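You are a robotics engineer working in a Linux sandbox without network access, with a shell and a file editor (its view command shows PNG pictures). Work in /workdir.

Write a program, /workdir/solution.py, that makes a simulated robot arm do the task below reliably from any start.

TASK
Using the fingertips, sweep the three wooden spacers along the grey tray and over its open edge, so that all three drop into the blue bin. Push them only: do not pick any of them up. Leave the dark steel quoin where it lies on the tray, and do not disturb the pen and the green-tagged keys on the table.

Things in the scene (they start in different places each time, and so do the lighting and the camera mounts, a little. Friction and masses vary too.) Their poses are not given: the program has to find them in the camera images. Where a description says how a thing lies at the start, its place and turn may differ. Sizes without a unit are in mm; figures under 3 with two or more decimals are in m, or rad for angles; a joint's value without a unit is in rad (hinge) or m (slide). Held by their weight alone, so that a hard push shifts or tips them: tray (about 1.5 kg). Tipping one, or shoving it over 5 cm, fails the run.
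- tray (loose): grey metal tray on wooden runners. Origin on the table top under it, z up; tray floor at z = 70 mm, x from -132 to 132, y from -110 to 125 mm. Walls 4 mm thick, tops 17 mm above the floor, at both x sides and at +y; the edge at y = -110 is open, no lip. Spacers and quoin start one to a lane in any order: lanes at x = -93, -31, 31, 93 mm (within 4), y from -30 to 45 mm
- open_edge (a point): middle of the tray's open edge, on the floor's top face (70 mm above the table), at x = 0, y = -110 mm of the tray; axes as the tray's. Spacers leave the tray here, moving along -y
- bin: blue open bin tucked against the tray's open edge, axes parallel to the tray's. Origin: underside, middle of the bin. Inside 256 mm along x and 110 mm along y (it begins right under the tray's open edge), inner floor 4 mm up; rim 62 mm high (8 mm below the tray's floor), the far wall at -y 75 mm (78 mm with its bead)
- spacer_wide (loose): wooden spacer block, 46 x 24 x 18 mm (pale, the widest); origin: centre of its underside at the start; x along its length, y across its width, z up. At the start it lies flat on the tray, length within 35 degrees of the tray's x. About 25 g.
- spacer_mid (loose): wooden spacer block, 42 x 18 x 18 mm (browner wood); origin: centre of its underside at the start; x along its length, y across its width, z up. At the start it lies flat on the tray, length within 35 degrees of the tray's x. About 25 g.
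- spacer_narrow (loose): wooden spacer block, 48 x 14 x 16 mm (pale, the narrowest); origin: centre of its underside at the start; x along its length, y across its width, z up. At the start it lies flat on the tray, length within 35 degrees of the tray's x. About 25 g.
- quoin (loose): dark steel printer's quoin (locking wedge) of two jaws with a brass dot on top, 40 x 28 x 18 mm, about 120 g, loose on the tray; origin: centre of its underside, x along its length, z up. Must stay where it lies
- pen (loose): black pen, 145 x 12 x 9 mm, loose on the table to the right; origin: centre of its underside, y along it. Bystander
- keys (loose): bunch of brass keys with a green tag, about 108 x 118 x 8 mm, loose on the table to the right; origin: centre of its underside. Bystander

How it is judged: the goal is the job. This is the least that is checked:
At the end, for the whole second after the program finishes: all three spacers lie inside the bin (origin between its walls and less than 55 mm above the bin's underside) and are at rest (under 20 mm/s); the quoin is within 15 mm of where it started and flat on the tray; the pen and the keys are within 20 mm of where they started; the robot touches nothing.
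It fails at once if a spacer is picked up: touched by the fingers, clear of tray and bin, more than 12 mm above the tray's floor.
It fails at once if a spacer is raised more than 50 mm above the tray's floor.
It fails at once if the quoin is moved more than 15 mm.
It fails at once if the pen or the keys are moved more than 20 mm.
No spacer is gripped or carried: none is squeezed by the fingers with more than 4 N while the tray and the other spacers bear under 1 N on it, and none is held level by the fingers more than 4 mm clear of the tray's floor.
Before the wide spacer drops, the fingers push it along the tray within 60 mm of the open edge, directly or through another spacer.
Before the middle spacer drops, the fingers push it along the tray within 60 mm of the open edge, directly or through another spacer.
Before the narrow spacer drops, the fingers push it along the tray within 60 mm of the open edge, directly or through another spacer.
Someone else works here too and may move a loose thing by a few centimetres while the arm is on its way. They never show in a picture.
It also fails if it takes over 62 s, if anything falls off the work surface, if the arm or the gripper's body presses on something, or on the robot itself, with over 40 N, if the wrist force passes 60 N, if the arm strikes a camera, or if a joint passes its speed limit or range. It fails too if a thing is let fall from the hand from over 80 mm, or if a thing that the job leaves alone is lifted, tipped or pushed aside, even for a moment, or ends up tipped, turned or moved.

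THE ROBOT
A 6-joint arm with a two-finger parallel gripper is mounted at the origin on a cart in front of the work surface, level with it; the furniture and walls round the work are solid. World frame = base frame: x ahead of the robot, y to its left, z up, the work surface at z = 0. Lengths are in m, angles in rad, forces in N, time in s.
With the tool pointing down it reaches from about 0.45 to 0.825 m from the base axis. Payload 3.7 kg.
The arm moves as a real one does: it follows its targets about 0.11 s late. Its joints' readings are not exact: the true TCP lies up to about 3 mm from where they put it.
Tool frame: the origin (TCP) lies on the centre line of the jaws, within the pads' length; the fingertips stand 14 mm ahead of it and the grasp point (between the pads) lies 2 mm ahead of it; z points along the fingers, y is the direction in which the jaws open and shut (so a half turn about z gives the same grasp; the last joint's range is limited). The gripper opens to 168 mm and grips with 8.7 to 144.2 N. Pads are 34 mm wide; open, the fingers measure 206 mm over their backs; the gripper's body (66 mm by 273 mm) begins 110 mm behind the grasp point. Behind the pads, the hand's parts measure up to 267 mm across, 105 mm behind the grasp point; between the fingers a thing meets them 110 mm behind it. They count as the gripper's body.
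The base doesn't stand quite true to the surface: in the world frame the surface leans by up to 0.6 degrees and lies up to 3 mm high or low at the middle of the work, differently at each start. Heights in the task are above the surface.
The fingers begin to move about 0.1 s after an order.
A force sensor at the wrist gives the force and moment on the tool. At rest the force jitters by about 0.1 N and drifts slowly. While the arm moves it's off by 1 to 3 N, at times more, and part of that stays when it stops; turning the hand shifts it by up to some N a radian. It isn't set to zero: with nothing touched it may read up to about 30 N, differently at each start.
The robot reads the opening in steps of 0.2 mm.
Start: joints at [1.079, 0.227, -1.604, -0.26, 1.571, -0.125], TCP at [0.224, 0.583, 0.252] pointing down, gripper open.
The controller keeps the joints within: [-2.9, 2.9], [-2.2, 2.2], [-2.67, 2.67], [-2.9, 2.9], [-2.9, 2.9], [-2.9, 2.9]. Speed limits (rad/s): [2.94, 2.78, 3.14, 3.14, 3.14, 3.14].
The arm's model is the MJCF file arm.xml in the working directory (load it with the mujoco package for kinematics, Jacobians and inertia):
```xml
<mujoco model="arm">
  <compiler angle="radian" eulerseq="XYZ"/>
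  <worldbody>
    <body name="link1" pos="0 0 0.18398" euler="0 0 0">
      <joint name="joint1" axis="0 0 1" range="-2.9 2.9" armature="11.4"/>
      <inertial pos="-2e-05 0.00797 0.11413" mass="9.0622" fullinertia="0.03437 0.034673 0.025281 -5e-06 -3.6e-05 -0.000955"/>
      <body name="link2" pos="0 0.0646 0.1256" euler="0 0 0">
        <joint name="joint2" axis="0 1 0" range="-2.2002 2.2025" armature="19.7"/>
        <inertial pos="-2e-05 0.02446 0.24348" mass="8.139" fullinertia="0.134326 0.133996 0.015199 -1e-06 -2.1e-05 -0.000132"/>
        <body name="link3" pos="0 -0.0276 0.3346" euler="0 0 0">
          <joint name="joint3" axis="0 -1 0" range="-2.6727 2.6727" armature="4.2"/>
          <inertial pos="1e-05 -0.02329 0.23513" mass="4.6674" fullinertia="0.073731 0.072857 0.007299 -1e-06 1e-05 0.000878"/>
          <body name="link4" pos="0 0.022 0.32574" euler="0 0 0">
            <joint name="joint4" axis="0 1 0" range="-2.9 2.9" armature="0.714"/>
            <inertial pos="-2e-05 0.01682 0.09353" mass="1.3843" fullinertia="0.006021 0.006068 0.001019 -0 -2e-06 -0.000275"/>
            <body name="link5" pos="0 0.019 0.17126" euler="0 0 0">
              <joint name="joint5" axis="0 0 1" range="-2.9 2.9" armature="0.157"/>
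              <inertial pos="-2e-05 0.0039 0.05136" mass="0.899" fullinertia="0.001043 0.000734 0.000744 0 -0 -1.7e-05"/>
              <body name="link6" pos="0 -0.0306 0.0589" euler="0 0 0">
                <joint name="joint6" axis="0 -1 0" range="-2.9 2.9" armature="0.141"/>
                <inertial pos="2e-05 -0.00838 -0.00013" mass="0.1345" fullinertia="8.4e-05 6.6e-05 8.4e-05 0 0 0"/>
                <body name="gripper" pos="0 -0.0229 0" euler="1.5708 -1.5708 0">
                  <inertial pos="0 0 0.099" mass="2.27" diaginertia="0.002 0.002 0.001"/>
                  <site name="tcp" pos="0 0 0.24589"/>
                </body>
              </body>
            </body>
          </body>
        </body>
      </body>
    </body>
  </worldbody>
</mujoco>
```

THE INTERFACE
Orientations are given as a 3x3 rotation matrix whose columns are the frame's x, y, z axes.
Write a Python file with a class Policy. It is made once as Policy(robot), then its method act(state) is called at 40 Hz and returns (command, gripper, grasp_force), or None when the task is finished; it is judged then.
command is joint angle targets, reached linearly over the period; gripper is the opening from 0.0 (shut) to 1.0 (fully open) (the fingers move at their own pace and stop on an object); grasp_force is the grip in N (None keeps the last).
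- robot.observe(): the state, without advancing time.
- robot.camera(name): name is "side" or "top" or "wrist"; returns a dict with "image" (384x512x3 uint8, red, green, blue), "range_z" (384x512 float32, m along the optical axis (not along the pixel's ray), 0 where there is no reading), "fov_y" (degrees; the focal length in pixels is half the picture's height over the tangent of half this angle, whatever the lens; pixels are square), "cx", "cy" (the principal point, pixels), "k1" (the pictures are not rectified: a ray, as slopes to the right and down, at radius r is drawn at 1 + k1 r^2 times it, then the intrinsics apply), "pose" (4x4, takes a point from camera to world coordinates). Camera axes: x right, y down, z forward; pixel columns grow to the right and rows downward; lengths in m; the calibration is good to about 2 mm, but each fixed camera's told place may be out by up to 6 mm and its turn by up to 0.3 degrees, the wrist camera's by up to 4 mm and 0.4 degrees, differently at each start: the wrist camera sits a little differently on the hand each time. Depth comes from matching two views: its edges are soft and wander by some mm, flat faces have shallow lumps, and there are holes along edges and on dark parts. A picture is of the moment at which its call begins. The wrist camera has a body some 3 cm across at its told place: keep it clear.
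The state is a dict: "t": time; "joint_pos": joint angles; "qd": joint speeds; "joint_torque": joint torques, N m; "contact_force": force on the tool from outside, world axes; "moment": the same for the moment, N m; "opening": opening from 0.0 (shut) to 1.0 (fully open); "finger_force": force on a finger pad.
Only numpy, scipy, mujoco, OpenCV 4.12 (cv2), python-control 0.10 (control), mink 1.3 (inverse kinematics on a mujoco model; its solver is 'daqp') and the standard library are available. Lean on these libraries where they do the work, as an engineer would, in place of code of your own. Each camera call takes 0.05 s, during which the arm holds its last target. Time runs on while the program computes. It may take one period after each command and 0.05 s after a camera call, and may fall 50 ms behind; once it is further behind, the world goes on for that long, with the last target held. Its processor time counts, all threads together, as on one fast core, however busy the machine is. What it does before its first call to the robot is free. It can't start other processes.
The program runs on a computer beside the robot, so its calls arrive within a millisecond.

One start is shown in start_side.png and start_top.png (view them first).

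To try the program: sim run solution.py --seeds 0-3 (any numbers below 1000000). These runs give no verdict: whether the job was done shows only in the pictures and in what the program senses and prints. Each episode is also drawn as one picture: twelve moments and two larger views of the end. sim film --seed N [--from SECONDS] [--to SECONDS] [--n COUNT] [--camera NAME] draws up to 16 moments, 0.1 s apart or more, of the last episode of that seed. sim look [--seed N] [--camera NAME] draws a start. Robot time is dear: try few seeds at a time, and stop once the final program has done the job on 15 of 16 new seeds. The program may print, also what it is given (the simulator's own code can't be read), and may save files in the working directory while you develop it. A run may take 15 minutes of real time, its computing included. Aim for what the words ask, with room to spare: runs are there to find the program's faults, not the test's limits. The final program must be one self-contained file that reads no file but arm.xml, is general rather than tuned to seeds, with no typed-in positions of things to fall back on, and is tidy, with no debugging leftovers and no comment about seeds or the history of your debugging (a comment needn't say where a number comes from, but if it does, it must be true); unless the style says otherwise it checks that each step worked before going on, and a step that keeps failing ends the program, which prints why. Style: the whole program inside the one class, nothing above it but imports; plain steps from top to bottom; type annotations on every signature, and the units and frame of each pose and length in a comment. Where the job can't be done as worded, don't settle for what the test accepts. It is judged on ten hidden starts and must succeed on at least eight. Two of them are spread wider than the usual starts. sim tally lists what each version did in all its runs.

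View /workdir/start_side.png

View /workdir/start_top.png

```bash
cd /workdir; ls -la; cat arm.xml | head -5; sim --help; nproc; python -V
```

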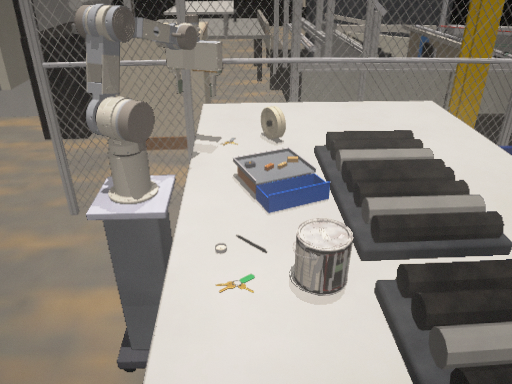

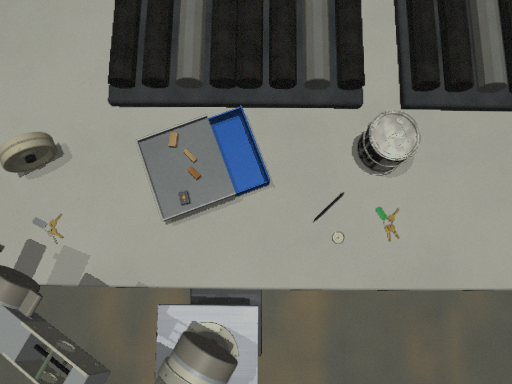

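```text
total 604
drwxr-xr-x  3 agent agent   4096 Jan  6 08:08 .
drwxr-xr-x 23 root  root    4096 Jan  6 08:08 ..
-rw-r--r--  1 agent agent   2089 Jan  1  1970 arm.xml
drwxr-xr-x  2 agent agent   4096 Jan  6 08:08 pics
-rw-r--r--  1 agent agent 305110 Jan  1  1970 start_side.png
-rw-r--r--  1 agent agent 291946 Jan  1  1970 start_top.png
<mujoco model="arm">
  <compiler angle="radian" eulerseq="XYZ"/>
  <worldbody>
    <body name="link1" pos="0 0 0.18398" euler="0 0 0">
      <joint name="joint1" axis="0 0 1" range="-2.9 2.9" armature="11.4"/>
usage: sim [-h] {run,look,film,tally} ...

positional arguments:
  {run,look,film,tally}

options:
  -h, --help            show this help message and exit
4
Python 3.13.15
```

```bash
cd /workdir; for c in run look film tally; do sim $c --help; done; for s in 1 2 3 4 5 6; do sim look --seed $s --camera top; done; sim look --seed 1 --camera wrist; ls pics
```

```text
usage: sim run [-h] [--seeds SEEDS] [--film] program

positional arguments:
  program

options:
  -h, --help     show this help message and exit
  --seeds SEEDS
  --film
usage: sim look [-h] [--seed SEED] [--camera CAMERA]

options:
  -h, --help       show this help message and exit
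  --seed SEED
  --camera CAMERA
usage: sim film [-h] [--seed SEED] [--from START] [--to STOP] [--n N]
                [--camera CAMERA]

options:
  -h, --help       show this help message and exit
  --seed SEED
  --from START
  --to STOP
  --n N
  --camera CAMERA
usage: sim tally [-h] [program]

positional arguments:
  program

options:
  -h, --help  show this help message and exit
picture: /workdir/pics/look_1.png
picture: /workdir/pics/look_2.png
picture: /workdir/pics/look_3.png
picture: /workdir/pics/look_4.png
picture: /workdir/pics/look_5.png
picture: /workdir/pics/look_6.png
picture: /workdir/pics/look_7.png
look_1.png
look_2.png
look_3.png
look_4.png
look_5.png
look_6.png
look_7.png
```

```bash
cd /workdir; python -c "
import cv2,numpy as np
a=[cv2.imread(f'pics/look_{i}.png') for i in range(1,8)]
print([x.shape for x in a])
cv2.imwrite('m.png',np.vstack([np.hstack(a[:3]),np.hstack(a[3:6])]))"
```

View /workdir/m.png

View /workdir/pics/look_7.png

```text
[(384, 512, 3), (384, 512, 3), (384, 512, 3), (384, 512, 3), (384, 512, 3), (384, 512, 3), (384, 512, 3)]
```

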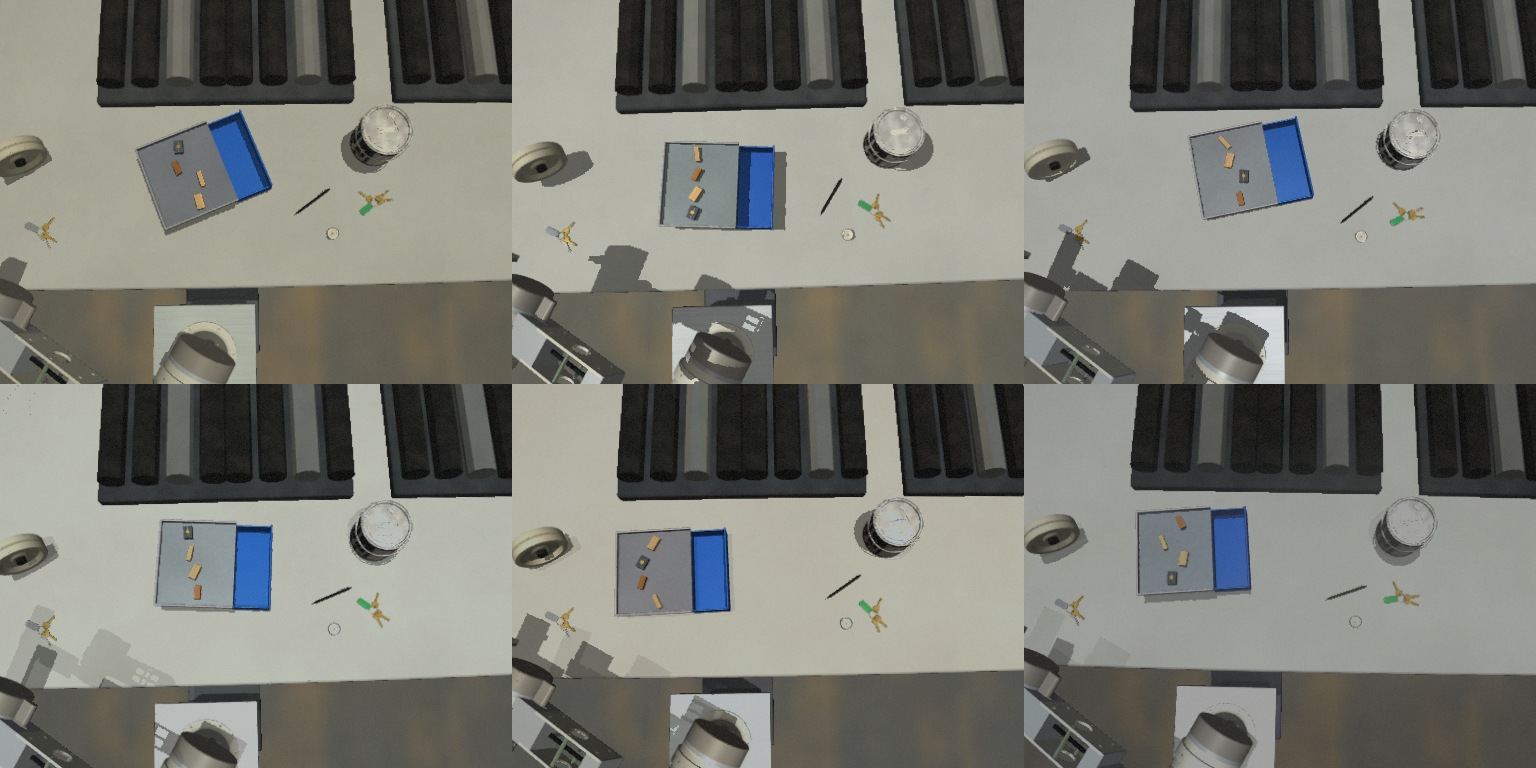

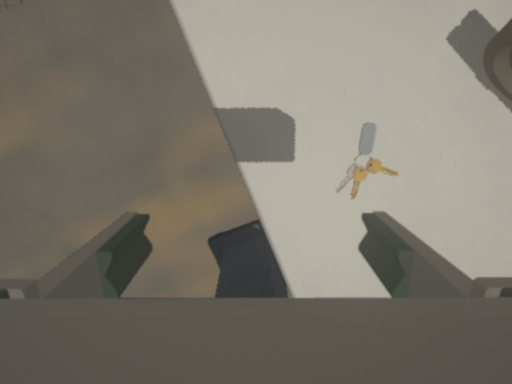

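```bash
cd /workdir; mkdir -p d; cat > probe.py <<'E'
import numpy as np, mujoco, pickle, cv2
from scipy.spatial.transform import Rotation as Rot
class Policy:
    def __init__(s, robot):
        s.r=robot; s.m=mujoco.MjModel.from_xml_path('arm.xml'); s.d=mujoco.MjData(s.m); s.g=s.run(); s.grip=1.; s.log=[]
    def fk(s,q):
        s.d.qpos[:]=q; mujoco.mj_kinematics(s.m,s.d); mujoco.mj_comPos(s.m,s.d)
        return s.d.site_xpos[0].copy(), s.d.site_xmat[0].reshape(3,3).copy()
    def ik(s,p,R,q):
        q=q.copy(); J=np.zeros((6,6))
        for i in range(50):
            a,B=s.fk(q); e=np.r_[p-a,Rot.from_matrix(R@B.T).as_rotvec()]
            mujoco.mj_jacSite(s.m,s.d,J[:3],J[3:],0)
            dq=np.linalg.solve(J.T@J+1e-5*np.eye(6),J.T@e); q+=dq/max(1,abs(dq).max()/.3)
        return q
    def mv(s,q,T):
        q0=s.q; n=int(T*40)
        for i in range(1,n+1):
            u=i/n; s.q=q0+(q-q0)*(10*u**3-15*u**4+6*u**5); yield
        for i in range(16): yield
    def snap(s,tag):
        s.log.append((tag,s.st,s.fk(s.st['joint_pos']),{n:s.r.camera(n) for n in ('top','side','wrist')}))
    def run(s):
        s.q=np.array(s.st['joint_pos']); s.snap('start'); print(s.fk(s.q))
        s.grip=0
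        for yaw,p in ((0,[.6,.05,.25]),(np.pi/2,[.6,.05,.25]),(np.pi/2,[.6,.05,.17]),(0,[.6,.05,.17])):
            R=Rot.from_euler('z',yaw).as_matrix()@np.diag([-1,1,-1.])
            q=s.ik(np.array(p),R,s.q); print(q)
            yield from s.mv(q,2.5); s.snap(str(yaw)); print(s.st)
        s.grip=.2
        yield from s.mv(q,1); s.snap('o')
        pickle.dump(s.log,open('d/probe.pkl','wb'))
    def act(s,st):
        s.st=st
        try: next(s.g)
        except StopIteration: return None
        return s.q,s.grip,20.
E
sim run probe.py --seeds 1; python -c "
import pickle,cv2,numpy as np
np.set_printoptions(precision=4,suppress=True)
L=pickle.load(open('d/probe.pkl','rb'))
for n,c in L[0][3].items(): print(n,{k:v for k,v in c.items() if k not in('image','range_z')})
for t,st,(p,R),C in L:
  T=C['wrist']['pose']; print(R.T@(T[:3,3]-p),(R.T@T[:3,:3]).ravel())
rows=[]
for t,st,_,C in L[1:]:
  z=C['wrist']['range_z']
  rows.append(np.hstack([C['wrist']['image'][...,::-1],cv2.applyColorMap(np.clip(z/.5*255,0,255).astype('u1'),cv2.COLORMAP_TURBO),C['side']['image'][...,::-1]]))
cv2.imwrite('m.png',np.vstack(rows))
"
```

View /workdir/m.png

```text
seed 1: ran (15.2 s)
  peaks (forces smoothed over 0.04 s; joint_speed as a share of its limit): {'wrist_N': 1.58, 'joint_speed': 0.73}
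  printed:
    (array([0.22390286, 0.58303388, 0.25158141]), array([[ 3.58627114e-01,  9.33480474e-01, -8.93368022e-04],
           [ 9.33479087e-01, -3.58628140e-01, -1.62821792e-03],
           [-1.84029654e-03, -2.50017273e-04, -9.99998275e-01]]))
    [-0.0467752   0.16181292 -1.69025797 -0.28127439  1.5708     -3.18837152]
    {'t': 3.05, 'joint_pos': array([-0.04589399,  0.16186944, -1.69023961, -0.2812287 ,  1.57080588,
           -2.90002417]), 'qd': array([-0.00557317, -0.00053586,  0.00095365,  0.00177896,  0.00044522,
           -0.0005741 ]), 'joint_torque': array([-3.02158462e+00, -4.61966688e+01,  3.00133033e+01, -9.85676393e+00,
           -7.95315256e-03, -2.66598066e-01]), 'contact_force': array([ 0.69170657, -2.55327838, -1.94729262]), 'moment': array([-0.03366033, -0.02587637,  0.02300654]), 'finger_force': 0.0, 'opening': 0.0031424830377336033}
    [-0.04677485  0.16181286 -1.69025547 -0.28126833  1.57079616 -4.7591675 ]
    {'t': 6.1, 'joint_pos': array([-0.04678704,  0.16180839, -1.69025639, -0.28127051,  1.57081407,
           -2.90002718]), 'qd': array([-5.41514044e-04,  7.44840486e-04,  5.48368352e-05,  9.03362913e-05,
           -7.17761762e-04,  3.71425324e-04]), 'joint_torque': array([-3.07731761e+00, -4.62315344e+01,  3.00272770e+01, -9.86368506e+00,
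           -2.23575380e-02, -2.09309987e-01]), 'contact_force': array([ 0.55736123, -2.19506918, -1.63043289]), 'moment': array([-0.03032353, -0.03162368,  0.02802936]), 'finger_force': 0.0, 'opening': 0.0031424830377336033}
    [-0.04677485  0.25763556 -1.83986665 -0.52670222  1.57079616 -4.7591675 ]
    {'t': 9.15, 'joint_pos': array([-0.04677703,  0.25748625, -1.83982069, -0.52671881,  1.57080763,
           -2.90001929]), 'qd': array([-0.00043733,  0.00118385, -0.00015474, -0.00087115,  0.00028356,
            0.00056167]), 'joint_torque': array([ -3.08502924, -37.99509152,  27.57355843,  -9.85387473,
            -0.06267453,  -0.09082473]), 'contact_force': array([ 0.80044224, -2.41952082, -1.4610308 ]), 'moment': array([-0.03541609, -0.03609933,  0.03545331]), 'finger_force': 0.0, 'opening': 0.0031424830377336033}
    [-0.0467752   0.25763624 -1.83986863 -0.52670837  1.5708     -3.18837152]
    {'t': 12.2, 'joint_pos': array([-0.04677388,  0.25767491, -1.84000523, -0.5267134 ,  1.57079864,
           -2.90002435]), 'qd': array([-5.66436721e-04, -5.69702661e-04,  1.55835856e-03,  1.49132819e-03,
            8.36916245e-05, -1.11396923e-04]), 'joint_torque': array([-3.09713431e+00, -3.85015522e+01,  2.76399794e+01, -9.79165946e+00,
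           -7.23024626e-02, -3.34352669e-02]), 'contact_force': array([ 0.78521972, -2.38030366, -1.73713132]), 'moment': array([-0.03661466, -0.03368091,  0.01782779]), 'finger_force': 0.0, 'opening': 0.0031424830377336033}
seed 1 drawn, picture: /workdir/pics/film_1_1.png
1 run
top {'fov_y': 48.76954305138719, 'cx': 255.55673139333547, 'cy': 191.25636013246637, 'k1': -0.0564533633844613, 'pose': array([[-0.0191, -0.9887,  0.1489,  0.2975],
       [-0.9998,  0.0182, -0.0072, -0.1515],
       [ 0.0044, -0.149 , -0.9888,  1.3616],
       [ 0.    ,  0.    ,  0.    ,  1.    ]])}
side {'fov_y': 49.80241837103294, 'cx': 257.6212787122231, 'cy': 193.98883746626473, 'k1': -0.059272088603228815, 'pose': array([[ 0.9978, -0.0483,  0.0461,  0.4386],
       [-0.0643, -0.5053,  0.8606, -1.4736],
       [-0.0183, -0.8616, -0.5072,  0.819 ],
       [ 0.    ,  0.    ,  0.    ,  1.    ]])}
wrist {'fov_y': 66.03100098659831, 'cx': 256.242202761455, 'cy': 190.36963643631293, 'k1': 0.00044343303525383595, 'pose': array([[ 0.9336, -0.3435, -0.1017,  0.2576],
       [-0.3583, -0.8954, -0.2645,  0.6741],
       [-0.0002,  0.2833, -0.959 ,  0.4559],
       [ 0.    ,  0.    ,  0.    ,  1.    ]])}
[ 0.0967 -0.0012 -0.2045] [ 0.0004 -0.9595 -0.2816  1.      0.0004  0.0002 -0.0001 -0.2816  0.9595]
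[ 0.0967 -0.0014 -0.2045] [-0.     -0.9595 -0.2816  1.     -0.0001  0.0001 -0.0001 -0.2816  0.9595]
[ 0.0967 -0.0012 -0.2045] [ 0.0004 -0.9595 -0.2816  1.      0.0004  0.0002 -0.0001 -0.2816  0.9595]
[ 0.0967 -0.0012 -0.2044] [ 0.0004 -0.9596 -0.2814  1.      0.0004  0.0002 -0.     -0.2814  0.9596]
[ 0.0967 -0.0012 -0.2045] [ 0.0004 -0.9595 -0.2816  1.      0.0004  0.0002 -0.0001 -0.2816  0.9595]
[ 0.0967 -0.0012 -0.2045] [ 0.0004 -0.9595 -0.2816  1.      0.0003  0.0002 -0.0001 -0.2816  0.9595]
```

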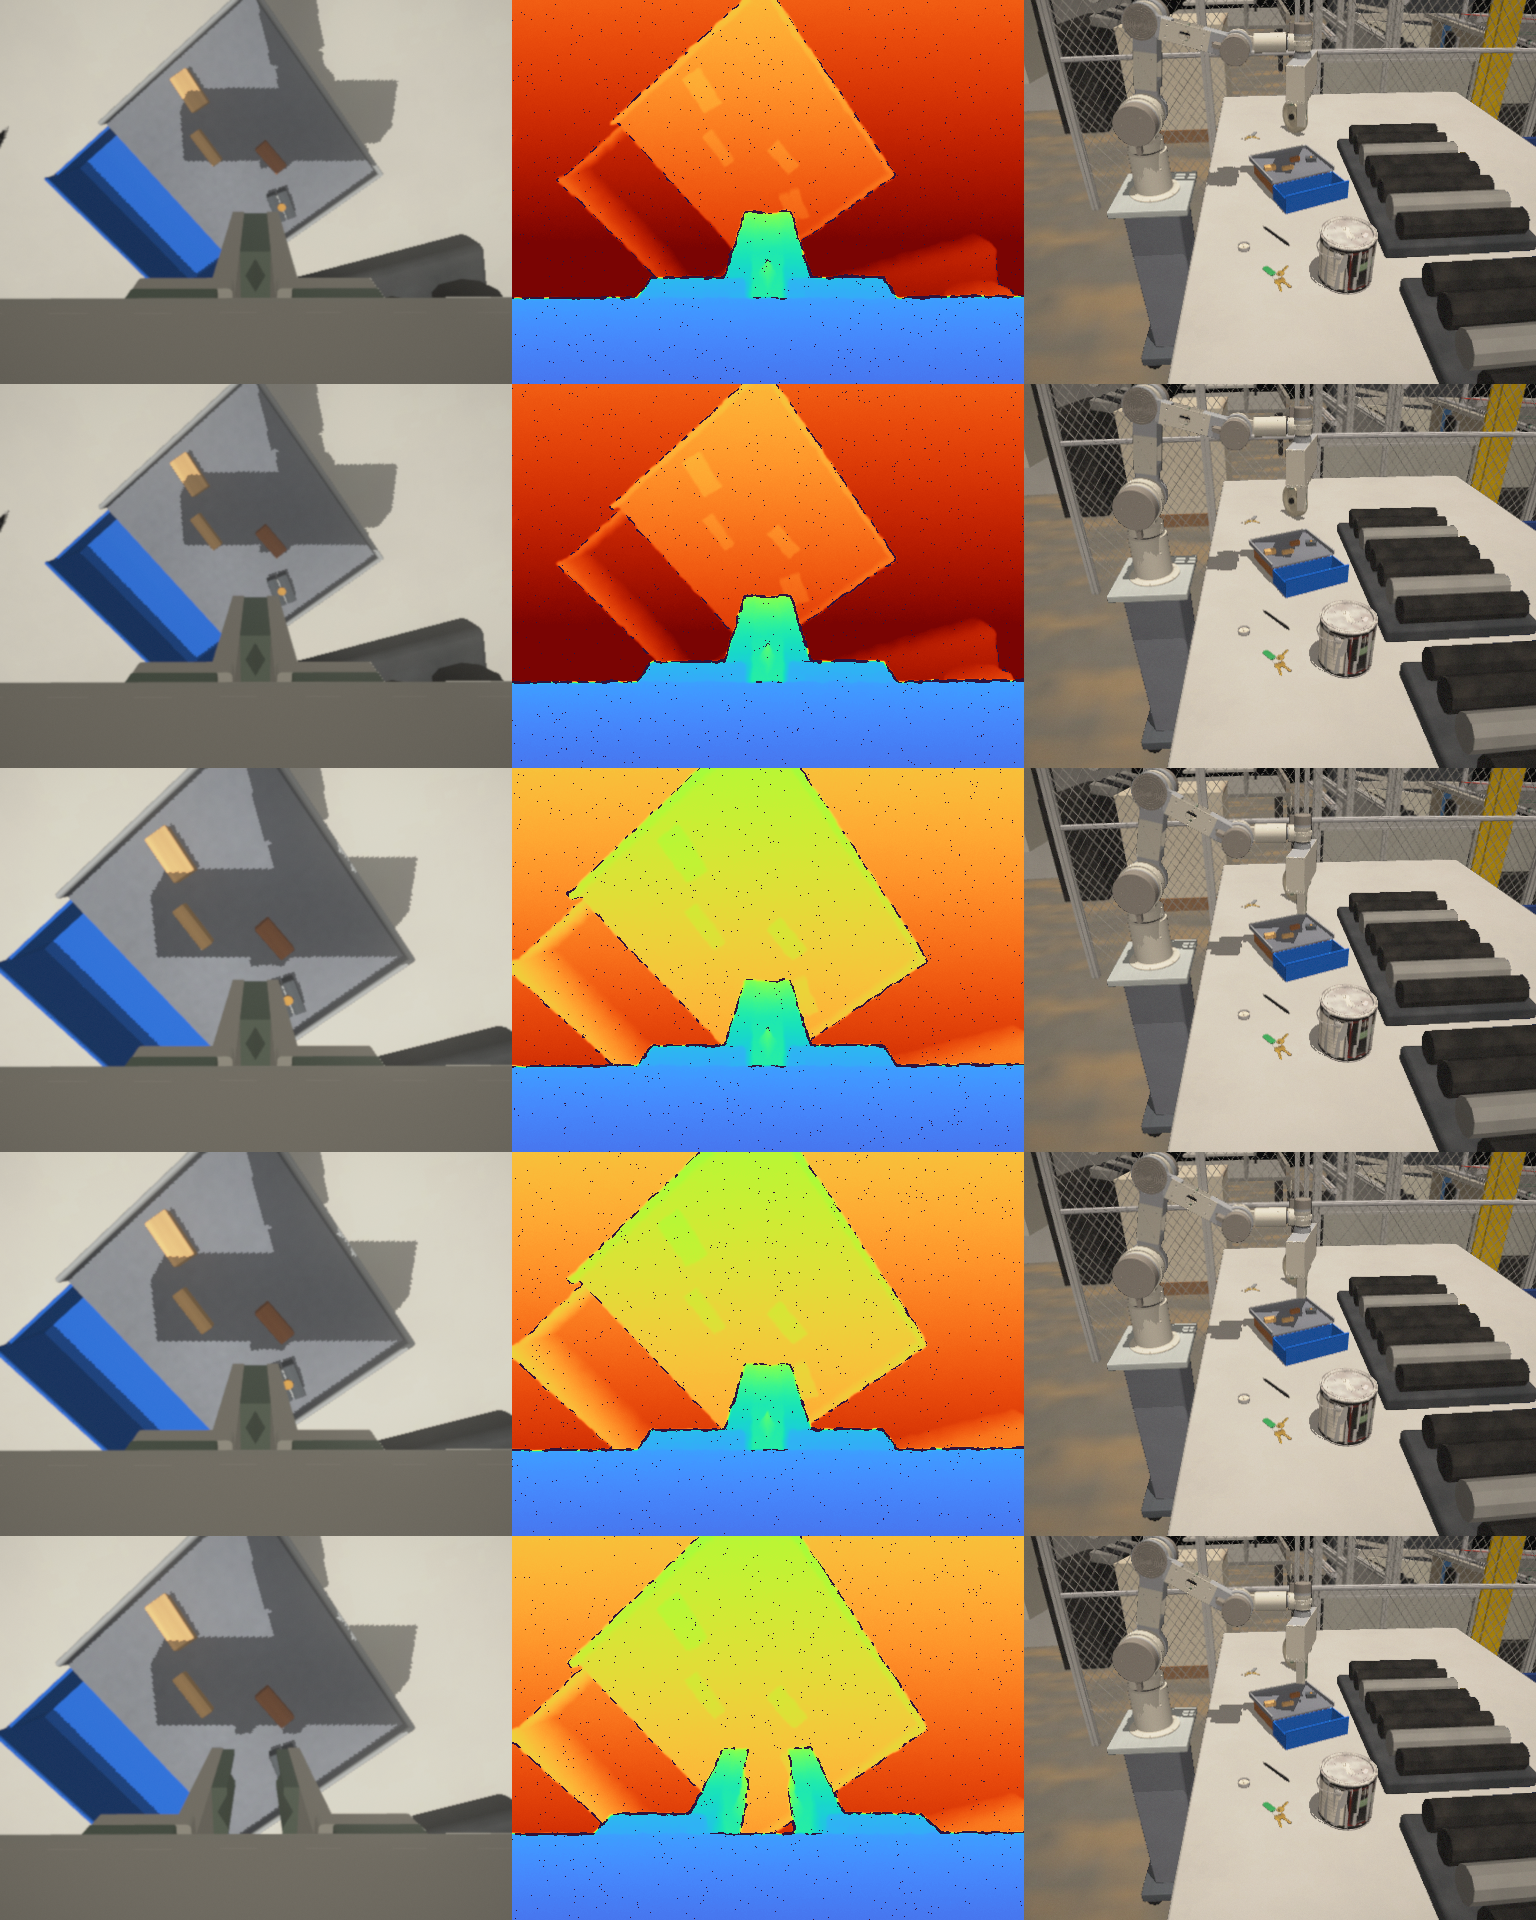

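```bash
cd /workdir; cat > an.py <<'E'
import pickle,cv2,numpy as np
np.set_printoptions(precision=4,suppress=True,linewidth=150)
def cloud(c):
    f=192/np.tan(np.radians(c['fov_y'])/2); v,u=np.mgrid[:384,:512]
    d=np.stack([(u-c['cx'])/f,(v-c['cy'])/f],-1); r=d.copy()
    for i in range(6): r=d/(1+c['k1']*(r**2).sum(-1,keepdims=True))
    z=c['range_z']; P=np.dstack([r*z[...,None],z])
    return P@c['pose'][:3,:3].T+c['pose'][:3,3], z>0
if __name__=='__main__':
  L=pickle.load(open('d/probe.pkl','rb'))
  for k in (0,1,5):
    t,st,(p,R),C=L[k]; P,ok=cloud(C['wrist']); Q=((P-p)@R)[ok]*1000
    Q=Q[(abs(Q[:,0])<40)&(abs(Q[:,1])<130)&(Q[:,2]<25)]
    print(t,st['opening'])
    for z in range(20,-70,-4):
        q=Q[(Q[:,2]<=z)&(Q[:,2]>z-4)]
        if len(q)>3: print(z,len(q),np.percentile(q[:,0],[2,50,98]).round(1),np.percentile(q[:,1],[1,99]).round(1))
  im=[cv2.resize(L[k][3]['wrist']['image'][190:310,176:336,::-1],None,fx=5,fy=5,interpolation=cv2.INTER_CUBIC) for k in (1,5)]
  im2=[cv2.resize(L[1][3]['side']['image'][60:140,220:326,::-1],(800,600),interpolation=cv2.INTER_CUBIC),cv2.resize(L[0][3]['wrist']['image'][190:310,20:180,::-1],(800,600),interpolation=cv2.INTER_CUBIC)]
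  cv2.imwrite('m.png',cv2.convertScaleAbs(np.vstack([np.hstack(im),np.hstack(im2)]),alpha=1.4))
  P,ok=cloud(L[1][3]['wrist']); z=P[...,2]
  P2,ok2=cloud(L[3][3]['wrist']); P3,ok3=cloud(L[0][3]['top'])
  cv2.imwrite('m2.png',np.hstack([cv2.applyColorMap(np.clip((p[...,2]-.06)/.035*255*o,0,255).astype('u1'),cv2.COLORMAP_TURBO) for p,o in ((P,ok),(P2,ok2),(P3,ok3))]))
E
python an.py
```

View /workdir/m.png

View /workdir/m2.png

```text
start 1.000357100345197
20 23 [-32.1  -9.   12.7] [-109.7  102.2]
16 71 [-30.1   3.7  14.5] [-118.2  119.4]
12 129 [-18.    1.5  15. ] [-106.1  111.1]
8 234 [-20.6  -0.2  15.2] [-101.    99.5]
4 279 [-21.7  -0.9  15.3] [-104.6   98.8]
0 288 [-15.5   2.8  15.4] [-101.5  100.8]
-4 293 [-18.6   6.5  15.3] [-102.8   98.7]
-8 310 [-15.9   7.5  15.2] [-103.3  104.7]
-12 332 [-19.1   4.7  15.4] [-105.    99.5]
-16 326 [-15.6   5.7  16. ] [-104.2   99.4]
-20 356 [-17.5   3.1  16.2] [-106.8  104.3]
-24 377 [-16.6   8.9  15.9] [-121.1   98.9]
-28 406 [-17.2   9.   15.7] [-103.1  101.4]
-32 470 [-16.    5.7  15.4] [-104.1   99.8]
-36 471 [-16.5   7.2  15.4] [-107.6  102.6]
-40 495 [-16.1   7.1  15.7] [-103.2  104.2]
-44 584 [-15.3   7.2  15.7] [-103.8  102.2]
-48 1467 [-15.2   2.3  15.3] [-102.2   99.2]
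-52 518 [-13.5   5.9  15.6] [-106.5  102.4]
-56 468 [-9.7  6.1 15.7] [-108.6  102. ]
-60 465 [-6.1  9.1 15.9] [-107.3  103.7]
-64 465 [-3.7 10.3 16. ] [-109.   108.2]
-68 470 [-1.7 11.1 16.2] [-105.2  115.8]
0 0.0031424830377336033
20 9 [ 9.1 12.  13.4] [-20.   17.2]
16 31 [-3.2 13.4 15.2] [-25.8  18.8]
12 43 [-3.  14.3 15.6] [-24.6  19.4]
8 91 [ 5.4 14.7 15.9] [-25.   16.2]
4 97 [ 7.6 14.4 16.1] [-21.9  16.6]
0 108 [ 7.5 14.3 16.2] [-18.3  18.4]
-4 120 [11.3 14.4 16.4] [-19.7  18.4]
-8 124 [ 5.  14.3 16.3] [-21.4  21.5]
-12 119 [ 8.5 14.3 15.8] [-21.5  18. ]
-16 118 [-11.9  14.4  15.4] [-19.2  16.6]
-20 151 [-12.1  14.5  15.6] [-22.1  22. ]
-24 194 [-12.3  14.4  15.7] [-25.1  21.2]
-28 193 [-12.1  14.2  15.6] [-22.1  18.6]
-32 206 [-12.3  14.1  15.6] [-21.7  16.9]
-36 232 [-12.5  14.1  15.9] [-65.5  18.1]
-40 261 [-12.5  14.2  15.8] [-24.9  18.6]
-44 335 [-12.2  14.2  15.7] [-20.8  16.9]
-48 1099 [-15.4   3.6  15.2] [-20.2  15.9]
-52 209 [-13.7  14.4  15.7] [-31.6  20.1]
-56 180 [-10.7  15.   15.7] [-38.5  19.6]
-60 204 [-4.9 15.  15.9] [-56.5  27.3]
-64 201 [-4.  15.1 15.9] [-22.   25.4]
-68 224 [ 1.6 15.1 16. ] [-46.5  22.3]
o 0.20007142006903939
20 21 [-34.6   3.   12.6] [-42.1  36.6]
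16 48 [-33.2  12.4  14.7] [-43.6  46.7]
12 82 [-22.   13.9  15.2] [-43.4  33.9]
8 116 [-20.1  14.1  15.7] [-36.9  40.6]
4 121 [-23.1  14.2  15.7] [-36.3  34.1]
0 132 [-33.2  14.2  15.5] [-43.5  60. ]
-4 147 [-22.1  14.   15.6] [-35.6  35.5]
-8 151 [-24.2  14.1  15.5] [-39.5  33.6]
-12 160 [-16.   14.2  15.7] [-41.3  41.2]
-16 175 [-14.6  14.1  15.8] [-39.4  35.5]
-20 194 [-13.2  14.1  16. ] [-37.   33.9]
-24 209 [-16.   14.1  15.9] [-38.9  35.6]
-28 200 [-15.1  14.1  15.8] [-39.6  43.2]
-32 253 [-18.8  14.2  15.6] [-37.  34.]
-36 279 [-17.1  14.1  15.5] [-37.9  38.8]
-40 277 [-12.2  14.3  15.7] [-39.2  35. ]
-44 393 [-13.7  13.6  15.7] [-37.8  35. ]
-48 1155 [-15.    2.9  15.6] [-35.8  32.4]
-52 273 [-13.5  13.8  16.1] [-55.9  36. ]
-56 234 [-9.3 14.5 16. ] [-55.6  80.5]
-60 256 [-8.  14.7 15.9] [-38.7  69.7]
-64 245 [-3.6 14.7 15.9] [-81.6  78.4]
-68 257 [-0.7 15.  16.4] [-82.6  61.7]
```

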